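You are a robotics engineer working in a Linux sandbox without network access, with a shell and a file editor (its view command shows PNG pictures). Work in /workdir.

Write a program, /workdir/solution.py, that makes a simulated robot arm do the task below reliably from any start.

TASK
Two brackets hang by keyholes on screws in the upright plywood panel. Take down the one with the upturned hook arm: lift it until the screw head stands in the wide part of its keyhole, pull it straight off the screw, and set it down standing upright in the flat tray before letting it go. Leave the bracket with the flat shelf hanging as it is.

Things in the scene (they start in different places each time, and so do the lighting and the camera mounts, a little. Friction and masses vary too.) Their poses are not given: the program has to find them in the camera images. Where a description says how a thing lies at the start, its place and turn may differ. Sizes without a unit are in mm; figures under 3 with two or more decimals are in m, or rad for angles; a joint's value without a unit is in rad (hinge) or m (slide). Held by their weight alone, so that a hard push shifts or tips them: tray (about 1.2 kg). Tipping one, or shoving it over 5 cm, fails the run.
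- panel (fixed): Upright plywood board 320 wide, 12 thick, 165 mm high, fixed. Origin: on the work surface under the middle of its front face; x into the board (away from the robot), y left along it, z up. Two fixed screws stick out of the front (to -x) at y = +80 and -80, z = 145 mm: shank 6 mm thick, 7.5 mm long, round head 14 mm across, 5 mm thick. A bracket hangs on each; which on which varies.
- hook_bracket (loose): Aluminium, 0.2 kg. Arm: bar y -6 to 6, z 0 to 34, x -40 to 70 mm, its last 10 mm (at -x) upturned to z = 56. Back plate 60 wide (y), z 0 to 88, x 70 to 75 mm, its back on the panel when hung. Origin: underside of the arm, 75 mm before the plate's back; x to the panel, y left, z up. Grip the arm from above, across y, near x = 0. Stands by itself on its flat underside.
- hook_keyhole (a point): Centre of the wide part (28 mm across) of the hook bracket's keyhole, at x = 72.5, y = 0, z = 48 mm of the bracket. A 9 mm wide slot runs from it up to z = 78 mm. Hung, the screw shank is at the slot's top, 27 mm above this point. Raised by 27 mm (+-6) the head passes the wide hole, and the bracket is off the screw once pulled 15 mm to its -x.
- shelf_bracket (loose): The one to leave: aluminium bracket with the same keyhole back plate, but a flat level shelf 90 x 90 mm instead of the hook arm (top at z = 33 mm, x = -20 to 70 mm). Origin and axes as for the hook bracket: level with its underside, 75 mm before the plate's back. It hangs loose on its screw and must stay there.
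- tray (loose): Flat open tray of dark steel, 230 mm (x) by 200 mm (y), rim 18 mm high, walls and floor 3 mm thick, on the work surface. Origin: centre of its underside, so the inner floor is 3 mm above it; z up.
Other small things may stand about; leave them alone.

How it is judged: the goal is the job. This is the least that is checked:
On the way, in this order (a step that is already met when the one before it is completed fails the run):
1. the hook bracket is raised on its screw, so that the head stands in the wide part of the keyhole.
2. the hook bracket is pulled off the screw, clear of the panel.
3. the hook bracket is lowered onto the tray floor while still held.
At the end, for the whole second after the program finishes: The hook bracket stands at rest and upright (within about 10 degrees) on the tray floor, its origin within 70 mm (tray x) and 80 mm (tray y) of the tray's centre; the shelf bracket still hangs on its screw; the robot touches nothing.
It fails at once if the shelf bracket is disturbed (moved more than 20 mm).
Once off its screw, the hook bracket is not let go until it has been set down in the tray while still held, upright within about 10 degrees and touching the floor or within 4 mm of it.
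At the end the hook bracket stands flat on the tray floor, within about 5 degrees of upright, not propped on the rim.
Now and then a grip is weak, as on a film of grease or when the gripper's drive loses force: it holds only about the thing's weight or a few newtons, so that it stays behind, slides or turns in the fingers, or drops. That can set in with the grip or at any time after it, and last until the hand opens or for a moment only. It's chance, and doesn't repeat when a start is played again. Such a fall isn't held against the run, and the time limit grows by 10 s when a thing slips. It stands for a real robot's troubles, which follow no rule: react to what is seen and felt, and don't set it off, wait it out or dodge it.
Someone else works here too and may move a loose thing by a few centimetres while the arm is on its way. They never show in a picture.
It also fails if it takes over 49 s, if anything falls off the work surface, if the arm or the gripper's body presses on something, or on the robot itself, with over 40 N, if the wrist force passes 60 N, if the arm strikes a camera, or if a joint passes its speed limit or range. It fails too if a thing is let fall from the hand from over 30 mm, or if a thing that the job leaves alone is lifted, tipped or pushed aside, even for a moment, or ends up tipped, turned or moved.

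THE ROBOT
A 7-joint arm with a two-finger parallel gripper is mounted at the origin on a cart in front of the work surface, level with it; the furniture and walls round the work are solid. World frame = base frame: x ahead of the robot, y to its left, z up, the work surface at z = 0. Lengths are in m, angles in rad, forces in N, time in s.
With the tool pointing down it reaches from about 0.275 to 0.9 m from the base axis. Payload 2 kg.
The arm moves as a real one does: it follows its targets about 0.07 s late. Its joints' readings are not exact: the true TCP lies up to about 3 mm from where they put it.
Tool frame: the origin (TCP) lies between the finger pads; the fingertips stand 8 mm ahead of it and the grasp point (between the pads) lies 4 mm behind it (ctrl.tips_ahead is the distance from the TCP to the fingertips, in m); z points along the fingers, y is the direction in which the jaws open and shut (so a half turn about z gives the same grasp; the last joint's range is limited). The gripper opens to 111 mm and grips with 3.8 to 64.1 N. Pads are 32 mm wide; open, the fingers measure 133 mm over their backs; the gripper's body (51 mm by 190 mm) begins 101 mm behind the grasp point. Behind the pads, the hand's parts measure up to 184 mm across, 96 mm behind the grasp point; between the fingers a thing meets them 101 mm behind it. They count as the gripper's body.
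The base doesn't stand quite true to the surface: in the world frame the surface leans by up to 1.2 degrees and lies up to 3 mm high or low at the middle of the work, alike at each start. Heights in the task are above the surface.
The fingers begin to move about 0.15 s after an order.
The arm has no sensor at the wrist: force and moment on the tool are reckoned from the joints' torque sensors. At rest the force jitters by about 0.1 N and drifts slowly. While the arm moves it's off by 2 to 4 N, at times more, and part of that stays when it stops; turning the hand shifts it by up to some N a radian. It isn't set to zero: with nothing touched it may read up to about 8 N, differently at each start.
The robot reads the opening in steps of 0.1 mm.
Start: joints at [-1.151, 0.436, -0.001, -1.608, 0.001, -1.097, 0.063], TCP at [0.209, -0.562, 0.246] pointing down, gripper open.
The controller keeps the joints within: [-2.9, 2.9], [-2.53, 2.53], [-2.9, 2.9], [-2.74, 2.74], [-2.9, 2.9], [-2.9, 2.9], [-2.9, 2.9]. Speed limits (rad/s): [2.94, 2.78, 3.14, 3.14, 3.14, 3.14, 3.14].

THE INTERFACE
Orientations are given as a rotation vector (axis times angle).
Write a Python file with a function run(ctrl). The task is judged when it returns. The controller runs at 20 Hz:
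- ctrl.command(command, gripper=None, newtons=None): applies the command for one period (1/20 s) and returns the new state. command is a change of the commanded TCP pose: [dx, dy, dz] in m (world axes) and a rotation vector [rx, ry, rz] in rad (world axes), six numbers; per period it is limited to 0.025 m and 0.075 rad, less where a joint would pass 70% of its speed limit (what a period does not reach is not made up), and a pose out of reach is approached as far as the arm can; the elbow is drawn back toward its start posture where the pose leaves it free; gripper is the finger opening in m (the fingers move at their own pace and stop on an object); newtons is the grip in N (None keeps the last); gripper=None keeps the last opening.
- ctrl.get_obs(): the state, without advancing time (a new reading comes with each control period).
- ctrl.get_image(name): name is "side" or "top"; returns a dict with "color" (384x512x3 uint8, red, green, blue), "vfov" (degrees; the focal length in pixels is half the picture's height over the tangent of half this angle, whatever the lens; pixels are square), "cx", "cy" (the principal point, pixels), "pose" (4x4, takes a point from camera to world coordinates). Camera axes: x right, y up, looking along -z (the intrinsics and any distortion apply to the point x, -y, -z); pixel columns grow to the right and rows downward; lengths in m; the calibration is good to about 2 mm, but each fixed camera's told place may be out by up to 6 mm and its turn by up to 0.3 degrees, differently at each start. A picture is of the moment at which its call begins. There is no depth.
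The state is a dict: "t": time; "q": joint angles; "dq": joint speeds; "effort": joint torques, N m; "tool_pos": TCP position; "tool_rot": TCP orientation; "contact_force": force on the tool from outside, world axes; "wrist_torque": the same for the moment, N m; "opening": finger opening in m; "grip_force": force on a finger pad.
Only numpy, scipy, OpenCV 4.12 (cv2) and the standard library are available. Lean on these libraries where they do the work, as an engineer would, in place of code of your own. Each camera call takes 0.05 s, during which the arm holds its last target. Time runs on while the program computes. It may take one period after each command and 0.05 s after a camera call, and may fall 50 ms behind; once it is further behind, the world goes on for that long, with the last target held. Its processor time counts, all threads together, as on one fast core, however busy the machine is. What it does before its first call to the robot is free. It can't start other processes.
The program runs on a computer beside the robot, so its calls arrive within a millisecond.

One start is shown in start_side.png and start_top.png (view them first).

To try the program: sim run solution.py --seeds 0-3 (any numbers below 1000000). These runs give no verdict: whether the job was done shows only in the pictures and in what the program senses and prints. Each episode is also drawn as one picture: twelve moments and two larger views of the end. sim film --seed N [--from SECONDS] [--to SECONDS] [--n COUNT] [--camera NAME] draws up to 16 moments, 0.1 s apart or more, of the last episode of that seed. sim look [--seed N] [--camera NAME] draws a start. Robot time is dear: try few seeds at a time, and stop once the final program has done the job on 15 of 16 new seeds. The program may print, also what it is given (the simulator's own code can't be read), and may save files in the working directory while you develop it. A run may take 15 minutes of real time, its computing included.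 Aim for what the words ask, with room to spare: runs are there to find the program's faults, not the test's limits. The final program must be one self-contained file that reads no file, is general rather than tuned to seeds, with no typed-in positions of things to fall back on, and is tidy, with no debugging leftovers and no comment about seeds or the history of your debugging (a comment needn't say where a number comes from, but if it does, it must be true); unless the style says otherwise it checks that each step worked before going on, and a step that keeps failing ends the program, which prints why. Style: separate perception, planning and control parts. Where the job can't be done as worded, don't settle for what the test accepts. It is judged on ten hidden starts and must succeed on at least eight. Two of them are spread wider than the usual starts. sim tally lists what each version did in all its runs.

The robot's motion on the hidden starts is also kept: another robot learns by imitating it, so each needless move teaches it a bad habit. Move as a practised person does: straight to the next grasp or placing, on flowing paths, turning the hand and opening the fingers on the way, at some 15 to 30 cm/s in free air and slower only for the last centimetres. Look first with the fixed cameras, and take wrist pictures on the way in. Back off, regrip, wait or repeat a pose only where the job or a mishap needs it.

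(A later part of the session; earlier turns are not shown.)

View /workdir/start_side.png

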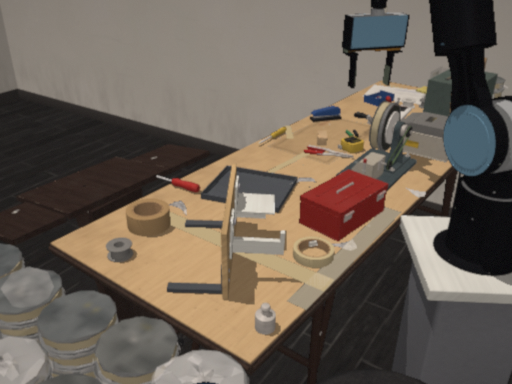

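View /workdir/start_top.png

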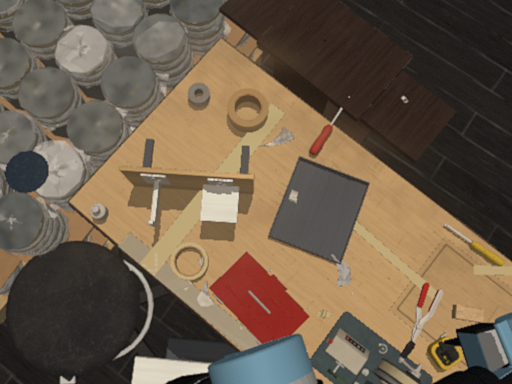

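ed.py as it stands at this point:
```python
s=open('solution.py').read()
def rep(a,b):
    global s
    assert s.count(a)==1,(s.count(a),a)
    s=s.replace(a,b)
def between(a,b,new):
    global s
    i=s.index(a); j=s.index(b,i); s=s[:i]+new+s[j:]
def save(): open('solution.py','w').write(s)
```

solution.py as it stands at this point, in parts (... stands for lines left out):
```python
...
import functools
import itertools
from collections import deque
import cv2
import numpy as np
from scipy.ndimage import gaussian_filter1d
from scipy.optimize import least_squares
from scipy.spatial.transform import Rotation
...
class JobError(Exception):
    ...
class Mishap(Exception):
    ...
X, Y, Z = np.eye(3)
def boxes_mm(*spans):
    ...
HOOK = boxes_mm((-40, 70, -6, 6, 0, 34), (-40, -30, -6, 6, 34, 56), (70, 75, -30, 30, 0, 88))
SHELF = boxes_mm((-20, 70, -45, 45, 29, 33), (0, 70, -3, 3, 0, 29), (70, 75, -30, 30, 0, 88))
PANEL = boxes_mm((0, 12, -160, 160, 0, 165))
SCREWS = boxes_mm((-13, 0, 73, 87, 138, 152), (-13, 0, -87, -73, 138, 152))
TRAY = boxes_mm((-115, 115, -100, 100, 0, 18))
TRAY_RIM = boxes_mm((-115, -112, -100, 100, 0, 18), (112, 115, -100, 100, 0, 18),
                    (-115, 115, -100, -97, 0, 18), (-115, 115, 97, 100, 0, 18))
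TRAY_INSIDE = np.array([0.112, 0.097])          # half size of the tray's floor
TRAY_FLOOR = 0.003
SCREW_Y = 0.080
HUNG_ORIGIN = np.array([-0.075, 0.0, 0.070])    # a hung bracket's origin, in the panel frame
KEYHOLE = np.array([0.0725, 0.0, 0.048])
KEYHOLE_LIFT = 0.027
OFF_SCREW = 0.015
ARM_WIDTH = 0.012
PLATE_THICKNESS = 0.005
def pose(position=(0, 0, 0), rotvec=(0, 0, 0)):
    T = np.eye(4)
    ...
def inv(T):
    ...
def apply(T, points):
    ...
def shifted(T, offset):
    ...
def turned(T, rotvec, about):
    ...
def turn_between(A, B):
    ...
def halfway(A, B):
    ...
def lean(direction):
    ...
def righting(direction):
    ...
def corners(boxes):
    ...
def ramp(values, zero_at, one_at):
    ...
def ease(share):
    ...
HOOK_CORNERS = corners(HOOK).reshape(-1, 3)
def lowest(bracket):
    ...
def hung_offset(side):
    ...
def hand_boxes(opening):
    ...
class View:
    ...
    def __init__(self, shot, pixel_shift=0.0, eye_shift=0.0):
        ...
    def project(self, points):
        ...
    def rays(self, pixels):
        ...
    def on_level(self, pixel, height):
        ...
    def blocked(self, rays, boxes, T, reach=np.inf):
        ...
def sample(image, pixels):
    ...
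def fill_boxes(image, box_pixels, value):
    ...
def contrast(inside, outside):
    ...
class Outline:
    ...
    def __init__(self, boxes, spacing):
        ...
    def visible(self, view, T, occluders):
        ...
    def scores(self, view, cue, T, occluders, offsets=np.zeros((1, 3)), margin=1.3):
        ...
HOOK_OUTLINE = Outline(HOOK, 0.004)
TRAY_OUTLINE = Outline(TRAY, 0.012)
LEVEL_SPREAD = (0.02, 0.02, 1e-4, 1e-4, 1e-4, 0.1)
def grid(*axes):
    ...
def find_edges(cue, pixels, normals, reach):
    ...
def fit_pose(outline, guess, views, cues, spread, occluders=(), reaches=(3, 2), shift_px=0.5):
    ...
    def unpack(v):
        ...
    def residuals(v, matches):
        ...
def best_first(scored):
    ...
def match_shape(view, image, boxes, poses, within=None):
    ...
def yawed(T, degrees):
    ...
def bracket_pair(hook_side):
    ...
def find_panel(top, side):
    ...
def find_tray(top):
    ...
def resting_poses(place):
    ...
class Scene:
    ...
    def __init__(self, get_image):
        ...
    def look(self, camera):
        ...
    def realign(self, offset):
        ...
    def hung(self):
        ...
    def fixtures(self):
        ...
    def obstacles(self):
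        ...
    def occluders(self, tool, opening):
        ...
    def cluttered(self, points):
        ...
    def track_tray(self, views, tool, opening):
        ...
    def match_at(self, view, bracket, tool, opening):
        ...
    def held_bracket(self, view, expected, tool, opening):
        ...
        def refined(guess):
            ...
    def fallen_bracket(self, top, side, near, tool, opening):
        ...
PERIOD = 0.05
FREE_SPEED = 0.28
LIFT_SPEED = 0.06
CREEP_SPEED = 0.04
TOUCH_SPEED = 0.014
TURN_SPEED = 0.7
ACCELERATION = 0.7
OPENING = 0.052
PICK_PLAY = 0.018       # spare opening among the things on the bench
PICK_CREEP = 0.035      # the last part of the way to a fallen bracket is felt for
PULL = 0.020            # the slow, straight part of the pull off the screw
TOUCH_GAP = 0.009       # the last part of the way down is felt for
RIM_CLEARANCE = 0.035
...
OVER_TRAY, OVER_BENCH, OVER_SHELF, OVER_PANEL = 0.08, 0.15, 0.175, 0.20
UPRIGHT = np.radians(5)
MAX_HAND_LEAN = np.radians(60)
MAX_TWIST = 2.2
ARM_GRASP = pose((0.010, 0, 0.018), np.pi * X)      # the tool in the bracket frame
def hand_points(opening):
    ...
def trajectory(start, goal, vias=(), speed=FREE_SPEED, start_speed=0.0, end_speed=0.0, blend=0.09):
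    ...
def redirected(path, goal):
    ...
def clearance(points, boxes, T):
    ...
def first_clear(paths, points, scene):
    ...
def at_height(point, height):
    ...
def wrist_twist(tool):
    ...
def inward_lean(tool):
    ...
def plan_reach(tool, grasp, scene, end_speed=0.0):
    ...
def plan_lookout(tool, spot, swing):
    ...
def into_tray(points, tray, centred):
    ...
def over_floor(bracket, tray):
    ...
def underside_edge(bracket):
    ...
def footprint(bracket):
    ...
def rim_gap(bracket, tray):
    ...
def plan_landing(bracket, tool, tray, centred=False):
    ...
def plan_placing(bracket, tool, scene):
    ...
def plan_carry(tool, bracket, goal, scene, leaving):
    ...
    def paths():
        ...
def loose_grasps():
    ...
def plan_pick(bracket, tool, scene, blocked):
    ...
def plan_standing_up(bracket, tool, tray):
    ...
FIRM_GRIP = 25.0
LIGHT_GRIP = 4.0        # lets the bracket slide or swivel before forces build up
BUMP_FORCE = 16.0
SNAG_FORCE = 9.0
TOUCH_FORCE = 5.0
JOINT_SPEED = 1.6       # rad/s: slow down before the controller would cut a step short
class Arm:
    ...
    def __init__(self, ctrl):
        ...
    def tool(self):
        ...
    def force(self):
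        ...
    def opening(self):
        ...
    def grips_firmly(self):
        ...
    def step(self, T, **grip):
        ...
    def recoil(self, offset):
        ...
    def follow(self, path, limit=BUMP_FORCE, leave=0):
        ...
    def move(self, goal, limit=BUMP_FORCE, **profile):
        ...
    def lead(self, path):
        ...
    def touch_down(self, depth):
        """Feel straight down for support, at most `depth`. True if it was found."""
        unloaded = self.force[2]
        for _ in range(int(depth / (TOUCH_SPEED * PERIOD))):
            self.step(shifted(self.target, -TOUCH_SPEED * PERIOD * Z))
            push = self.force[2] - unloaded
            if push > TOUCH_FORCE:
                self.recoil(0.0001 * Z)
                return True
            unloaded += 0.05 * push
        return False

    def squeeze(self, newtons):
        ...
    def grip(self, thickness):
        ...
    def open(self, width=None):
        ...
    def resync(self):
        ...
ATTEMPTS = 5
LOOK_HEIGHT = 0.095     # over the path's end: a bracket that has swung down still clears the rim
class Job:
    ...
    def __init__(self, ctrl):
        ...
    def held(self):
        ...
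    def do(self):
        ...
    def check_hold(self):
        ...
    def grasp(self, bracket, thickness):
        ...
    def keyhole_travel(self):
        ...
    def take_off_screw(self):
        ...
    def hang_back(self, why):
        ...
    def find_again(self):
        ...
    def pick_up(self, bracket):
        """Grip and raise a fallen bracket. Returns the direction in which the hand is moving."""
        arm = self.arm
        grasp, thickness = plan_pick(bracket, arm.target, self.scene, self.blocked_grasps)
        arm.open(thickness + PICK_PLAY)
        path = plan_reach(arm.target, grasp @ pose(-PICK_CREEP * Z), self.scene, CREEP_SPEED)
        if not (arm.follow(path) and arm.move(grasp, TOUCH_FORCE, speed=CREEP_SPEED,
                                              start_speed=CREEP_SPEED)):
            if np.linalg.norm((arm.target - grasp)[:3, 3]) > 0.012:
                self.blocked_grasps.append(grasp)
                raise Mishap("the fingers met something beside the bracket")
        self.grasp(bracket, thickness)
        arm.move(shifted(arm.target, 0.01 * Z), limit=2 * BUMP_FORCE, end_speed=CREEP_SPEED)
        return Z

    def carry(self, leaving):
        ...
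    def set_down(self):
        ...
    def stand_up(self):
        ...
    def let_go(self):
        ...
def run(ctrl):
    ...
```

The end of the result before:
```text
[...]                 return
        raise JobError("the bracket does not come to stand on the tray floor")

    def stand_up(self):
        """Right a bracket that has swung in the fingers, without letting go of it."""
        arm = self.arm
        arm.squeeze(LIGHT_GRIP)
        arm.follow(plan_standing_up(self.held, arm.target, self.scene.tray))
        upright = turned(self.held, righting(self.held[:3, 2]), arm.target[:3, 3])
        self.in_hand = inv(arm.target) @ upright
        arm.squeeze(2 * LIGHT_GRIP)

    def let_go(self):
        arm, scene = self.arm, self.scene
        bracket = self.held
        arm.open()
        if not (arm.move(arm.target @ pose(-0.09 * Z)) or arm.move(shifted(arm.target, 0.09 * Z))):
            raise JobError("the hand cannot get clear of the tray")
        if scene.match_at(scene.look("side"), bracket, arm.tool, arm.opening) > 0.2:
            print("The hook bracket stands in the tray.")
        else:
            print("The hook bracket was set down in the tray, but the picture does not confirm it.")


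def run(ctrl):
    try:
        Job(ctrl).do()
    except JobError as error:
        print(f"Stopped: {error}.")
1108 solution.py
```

```bash
cd /workdir; python3 - <<'E'
from ed import *
rep("            unloaded += 0.05 * push\n","            unloaded += push if push < -3.0 else 0.05 * push    # a relieved contact, or drift\n")
rep('''        if not (arm.follow(path) and arm.move(grasp, TOUCH_FORCE, speed=CREEP_SPEED,
                                              start_speed=CREEP_SPEED)):
            if np.linalg.norm((arm.target - grasp)[:3, 3]) > 0.012:
                self.blocked_grasps.append(grasp)
                raise Mishap("the fingers met something beside the bracket")
''','''        if arm.follow(path):
            arm.move(grasp, TOUCH_FORCE, speed=CREEP_SPEED, start_speed=CREEP_SPEED)
        if np.linalg.norm((arm.target - grasp)[:3, 3]) > 0.012:
            self.blocked_grasps.append(grasp)
            raise Mishap("the fingers met something beside the bracket")
''')
save()
E
grep -E '^(def|class) ' solution.py | sort | uniq -d; sim run solution.py --seeds 1000-1007 | tee fin1.log
```

```text
seed 1000: ran (10.11 s, 0.11 s of it while the program computed)
  peaks (forces smoothed over 0.04 s; joint_speed as a share of its limit): {'wrist_N': 10.11, 'joint_speed': 0.17}; upsets: ['tray was moved 30 mm at 1.1 s']
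  printed:
    The hook bracket stands in the tray.
seed 1001: ran (10.43 s, 0.08 s of it while the program computed)
  peaks (forces smoothed over 0.04 s; joint_speed as a share of its limit): {'wrist_N': 19.3, 'joint_speed': 0.17}; upsets: ['tray was moved 31 mm at 6.2 s']
  printed:
    The hook bracket stands in the tray.
seed 1002: ran (10.97 s, 0.07 s of it while the program computed)
  peaks (forces smoothed over 0.04 s; joint_speed as a share of its limit): {'wrist_N': 7.64, 'joint_speed': 0.19}
  printed:
    The hook bracket stands in the tray.
seed 1003: ran (11.13 s, 0.08 s of it while the program computed)
  peaks (forces smoothed over 0.04 s; joint_speed as a share of its limit): {'wrist_N': 10.76, 'joint_speed': 0.2}; upsets: ['tray was moved 34 mm at 6.5 s']
  printed:
    The hook bracket stands in the tray.
seed 1004: ran (12.32 s, 0.12 s of it while the program computed)
  peaks (forces smoothed over 0.04 s; joint_speed as a share of its limit): {'wrist_N': 7.55, 'joint_speed': 0.22}; upsets: ['tray was moved 32 mm at 7.8 s']
  printed:
    The hook bracket stands in the tray.
seed 1005: ran (11.05 s, 0.1 s of it while the program computed)
  peaks (forces smoothed over 0.04 s; joint_speed as a share of its limit): {'wrist_N': 14.88, 'joint_speed': 0.19}
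  printed:
    The hook bracket stands in the tray.
seed 1006: ran (10.47 s, 0.07 s of it while the program computed)
  peaks (forces smoothed over 0.04 s; joint_speed as a share of its limit): {'wrist_N': 10.34, 'joint_speed': 0.2}; upsets: ['tray was moved 27 mm at 6.2 s']
  printed:
    The hook bracket stands in the tray.
seed 1007: ran (11.41 s, 0.11 s of it while the program computed)
  peaks (forces smoothed over 0.04 s; joint_speed as a share of its limit): {'wrist_N': 8.48, 'joint_speed': 0.22}; upsets: ['tray was moved 19 mm at 6.7 s']
  printed:
    The hook bracket stands in the tray.
seed 1000 drawn, picture: /workdir/pics/film_65_1000.png
seed 1001 drawn, picture: /workdir/pics/film_65_1001.png
seed 1002 drawn, picture: /workdir/pics/film_65_1002.png
seed 1003 drawn, picture: /workdir/pics/film_65_1003.png
seed 1004 drawn, picture: /workdir/pics/film_65_1004.png
seed 1005 drawn, picture: /workdir/pics/film_65_1005.png
seed 1006 drawn, picture: /workdir/pics/film_65_1006.png
seed 1007 drawn, picture: /workdir/pics/film_65_1007.png
8 run
```

View /workdir/pics/film_65_1004.png

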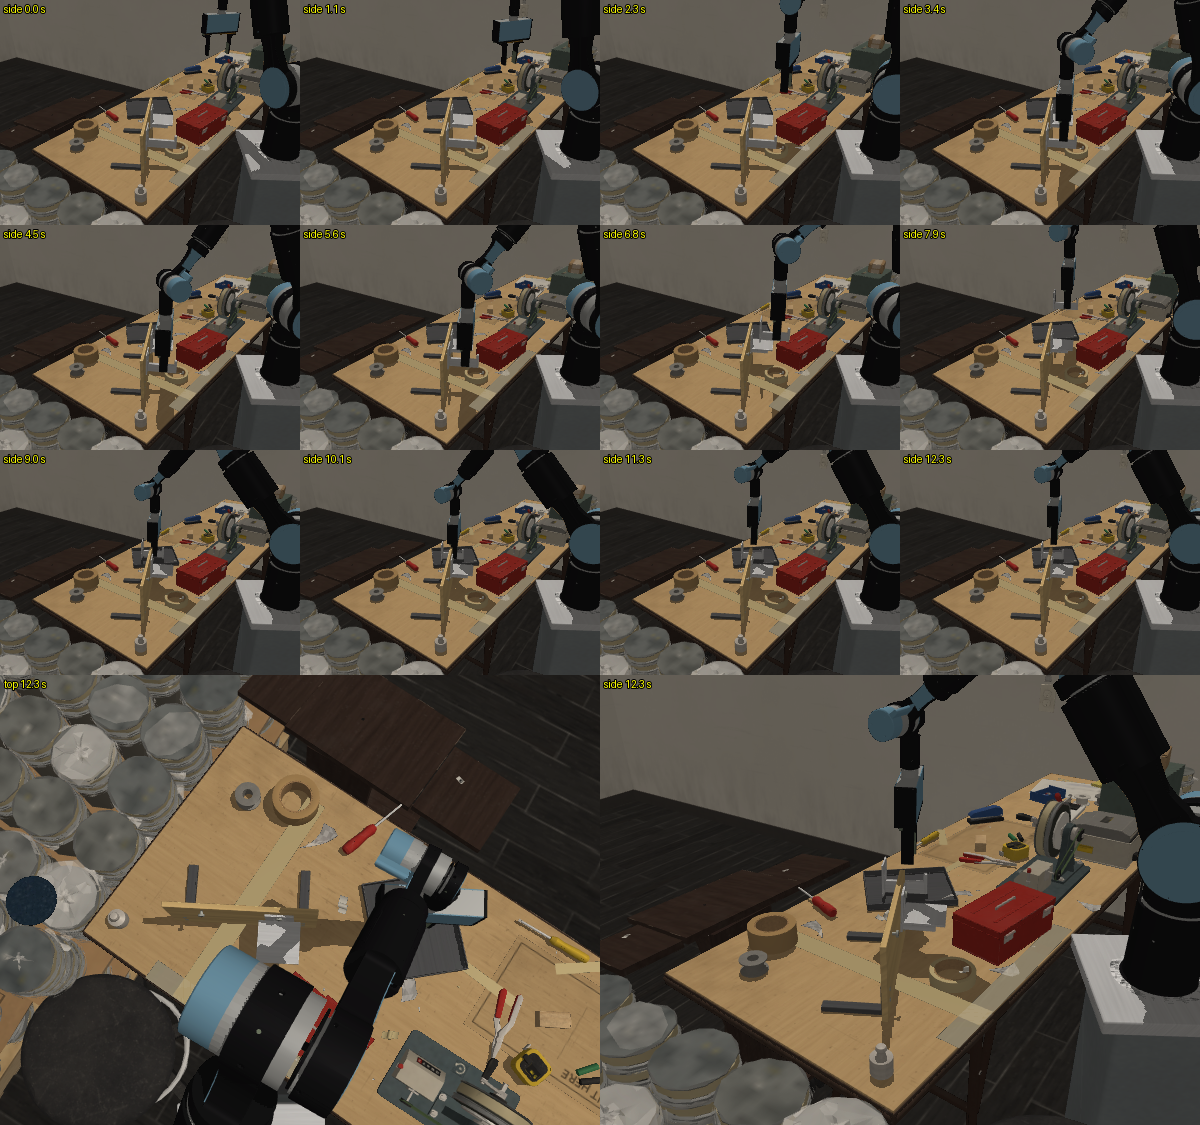

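```bash
cd /workdir; sim run solution.py --seeds 1008-1015 | tee fin2.log | grep -v drawn; python3 - <<'E'
import cv2,re,numpy as np
fs=re.findall(r'/workdir/\S+png',open('fin1.log').read()+open('fin2.log').read())
t=[cv2.putText(cv2.resize(cv2.imread(f)[830:990,800:1000],None,fx=2.4,fy=2.4,interpolation=2),f[-8:-4],(4,18),0,.6,(0,255,255),1) for f in fs]
cv2.imwrite('pics/f.png',np.vstack([np.hstack(t[i:i+4]) for i in range(0,16,4)]))
E
sim tally | tail -8
```

View /workdir/pics/f.png

```text
seed 1008: ran (11.1 s, 0.1 s of it while the program computed)
  peaks (forces smoothed over 0.04 s; joint_speed as a share of its limit): {'wrist_N': 7.19, 'joint_speed': 0.2}; upsets: ['tray was moved 19 mm at 1.5 s']
  printed:
    The hook bracket stands in the tray.
seed 1009: ran (10.31 s, 0.11 s of it while the program computed)
  peaks (forces smoothed over 0.04 s; joint_speed as a share of its limit): {'wrist_N': 6.86, 'joint_speed': 0.18}; upsets: ['tray was moved 32 mm at 3.2 s']
  printed:
    The hook bracket stands in the tray.
seed 1010: ran (12.0 s, 0.1 s of it while the program computed)
  peaks (forces smoothed over 0.04 s; joint_speed as a share of its limit): {'wrist_N': 11.49, 'joint_speed': 0.24}
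  printed:
    The hook bracket stands in the tray.
seed 1011: ran (12.27 s, 0.17 s of it while the program computed)
  peaks (forces smoothed over 0.04 s; joint_speed as a share of its limit): {'wrist_N': 10.53, 'joint_speed': 0.26}; upsets: ['tray was moved 32 mm at 7.9 s']
  printed:
    The hook bracket stands in the tray.
seed 1012: ran (11.65 s, 0.15 s of it while the program computed)
  peaks (forces smoothed over 0.04 s; joint_speed as a share of its limit): {'wrist_N': 8.57, 'joint_speed': 0.18}
  printed:
    The hook bracket stands in the tray.
seed 1013: ran (11.57 s, 0.07 s of it while the program computed)
  peaks (forces smoothed over 0.04 s; joint_speed as a share of its limit): {'wrist_N': 9.93, 'joint_speed': 0.21}
  printed:
    The hook bracket stands in the tray.
seed 1014: ran (9.84 s, 0.09 s of it while the program computed)
  peaks (forces smoothed over 0.04 s; joint_speed as a share of its limit): {'wrist_N': 8.62, 'joint_speed': 0.2}
  printed:
    The hook bracket stands in the tray.
seed 1015: ran (10.86 s, 0.11 s of it while the program computed)
  peaks (forces smoothed over 0.04 s; joint_speed as a share of its limit): {'wrist_N': 8.6, 'joint_speed': 0.18}; upsets: ['tray was moved 29 mm at 6.5 s']
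  printed:
    The hook bracket stands in the tray.
8 run
version 20, exp.py: 1 runs, on seeds 15; peak wrist force 33 N, highest fall 0 mm, largest shift of a thing to be left alone 7 mm
version 21, exp.py: 1 runs, on seeds 14; peak wrist force 37 N, highest fall 0 mm, largest shift of a thing to be left alone 0 mm
version 22, exp.py: 1 runs, on seeds 19; peak wrist force 34 N, highest fall 32 mm, largest shift of a thing to be left alone 0 mm
version 23, exp.py: 1 runs, on seeds 15; peak wrist force 76 N, highest fall 0 mm, largest shift of a thing to be left alone 2 mm
version 24, exp.py: 1 runs, on seeds 14; peak wrist force 63 N, highest fall 0 mm, largest shift of a thing to be left alone 7 mm
version 25, exp.py: 1 runs, on seeds 15; peak wrist force 25 N, highest fall 0 mm, largest shift of a thing to be left alone 0 mm
version 26, exp.py: 1 runs, on seeds 14; peak wrist force 15 N, highest fall 0 mm, largest shift of a thing to be left alone 0 mm
version 27, solution.py as it stands: 16 runs, on seeds 1000-1015; peak wrist force 19 N, highest fall 0 mm, largest shift of a thing to be left alone 0 mm
```

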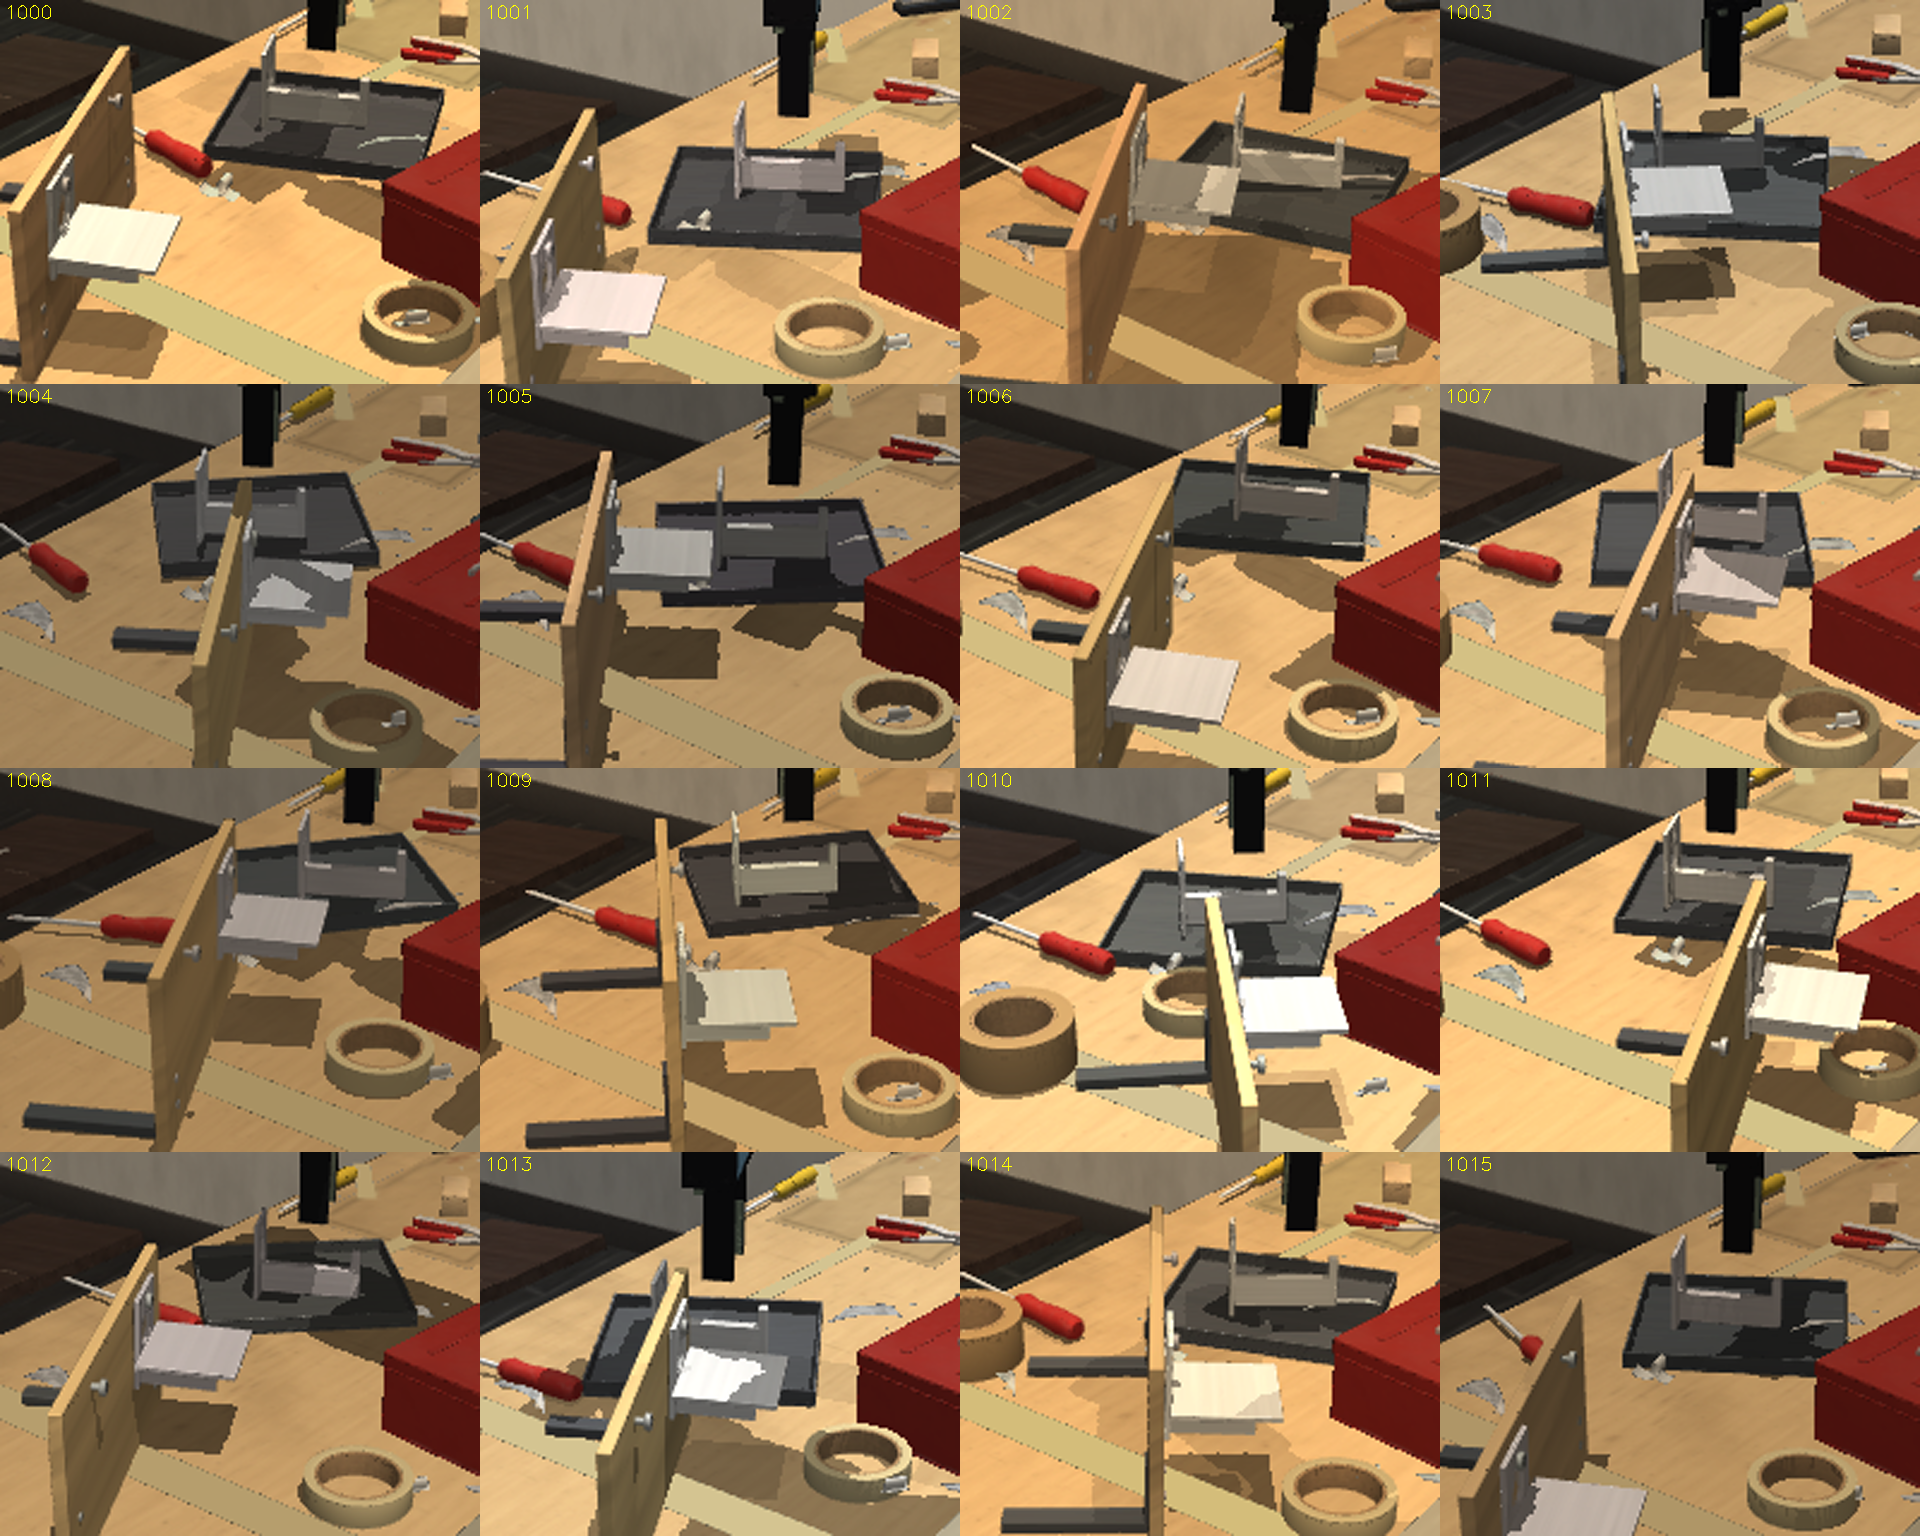

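```bash
cd /workdir; sim tally; grep -nEi 'seed|pickle|debug|[^._a-z]open\(' solution.py; python3 -c "import solution"
```

```text
versions 1-15: 46 runs
version 16, exp.py: 1 runs, on seeds 19; peak wrist force 24 N, highest fall 32 mm, largest shift of a thing to be left alone 0 mm
version 17, exp.py: 1 runs, on seeds 16; peak wrist force 10 N, highest fall 114 mm, largest shift of a thing to be left alone 0 mm
version 18, exp.py: 1 runs, on seeds 15; peak wrist force 56 N, highest fall 2 mm, largest shift of a thing to be left alone 7 mm
version 19, exp.py: 1 runs, on seeds 19; peak wrist force 24 N, highest fall 22 mm, largest shift of a thing to be left alone 0 mm
version 20, exp.py: 1 runs, on seeds 15; peak wrist force 33 N, highest fall 0 mm, largest shift of a thing to be left alone 7 mm
version 21, exp.py: 1 runs, on seeds 14; peak wrist force 37 N, highest fall 0 mm, largest shift of a thing to be left alone 0 mm
version 22, exp.py: 1 runs, on seeds 19; peak wrist force 34 N, highest fall 32 mm, largest shift of a thing to be left alone 0 mm
version 23, exp.py: 1 runs, on seeds 15; peak wrist force 76 N, highest fall 0 mm, largest shift of a thing to be left alone 2 mm
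version 24, exp.py: 1 runs, on seeds 14; peak wrist force 63 N, highest fall 0 mm, largest shift of a thing to be left alone 7 mm
version 25, exp.py: 1 runs, on seeds 15; peak wrist force 25 N, highest fall 0 mm, largest shift of a thing to be left alone 0 mm
version 26, exp.py: 1 runs, on seeds 14; peak wrist force 15 N, highest fall 0 mm, largest shift of a thing to be left alone 0 mm
version 27, solution.py as it stands: 16 runs, on seeds 1000-1015; peak wrist force 19 N, highest fall 0 mm, largest shift of a thing to be left alone 0 mm
898:    def open(self, width=None):
```

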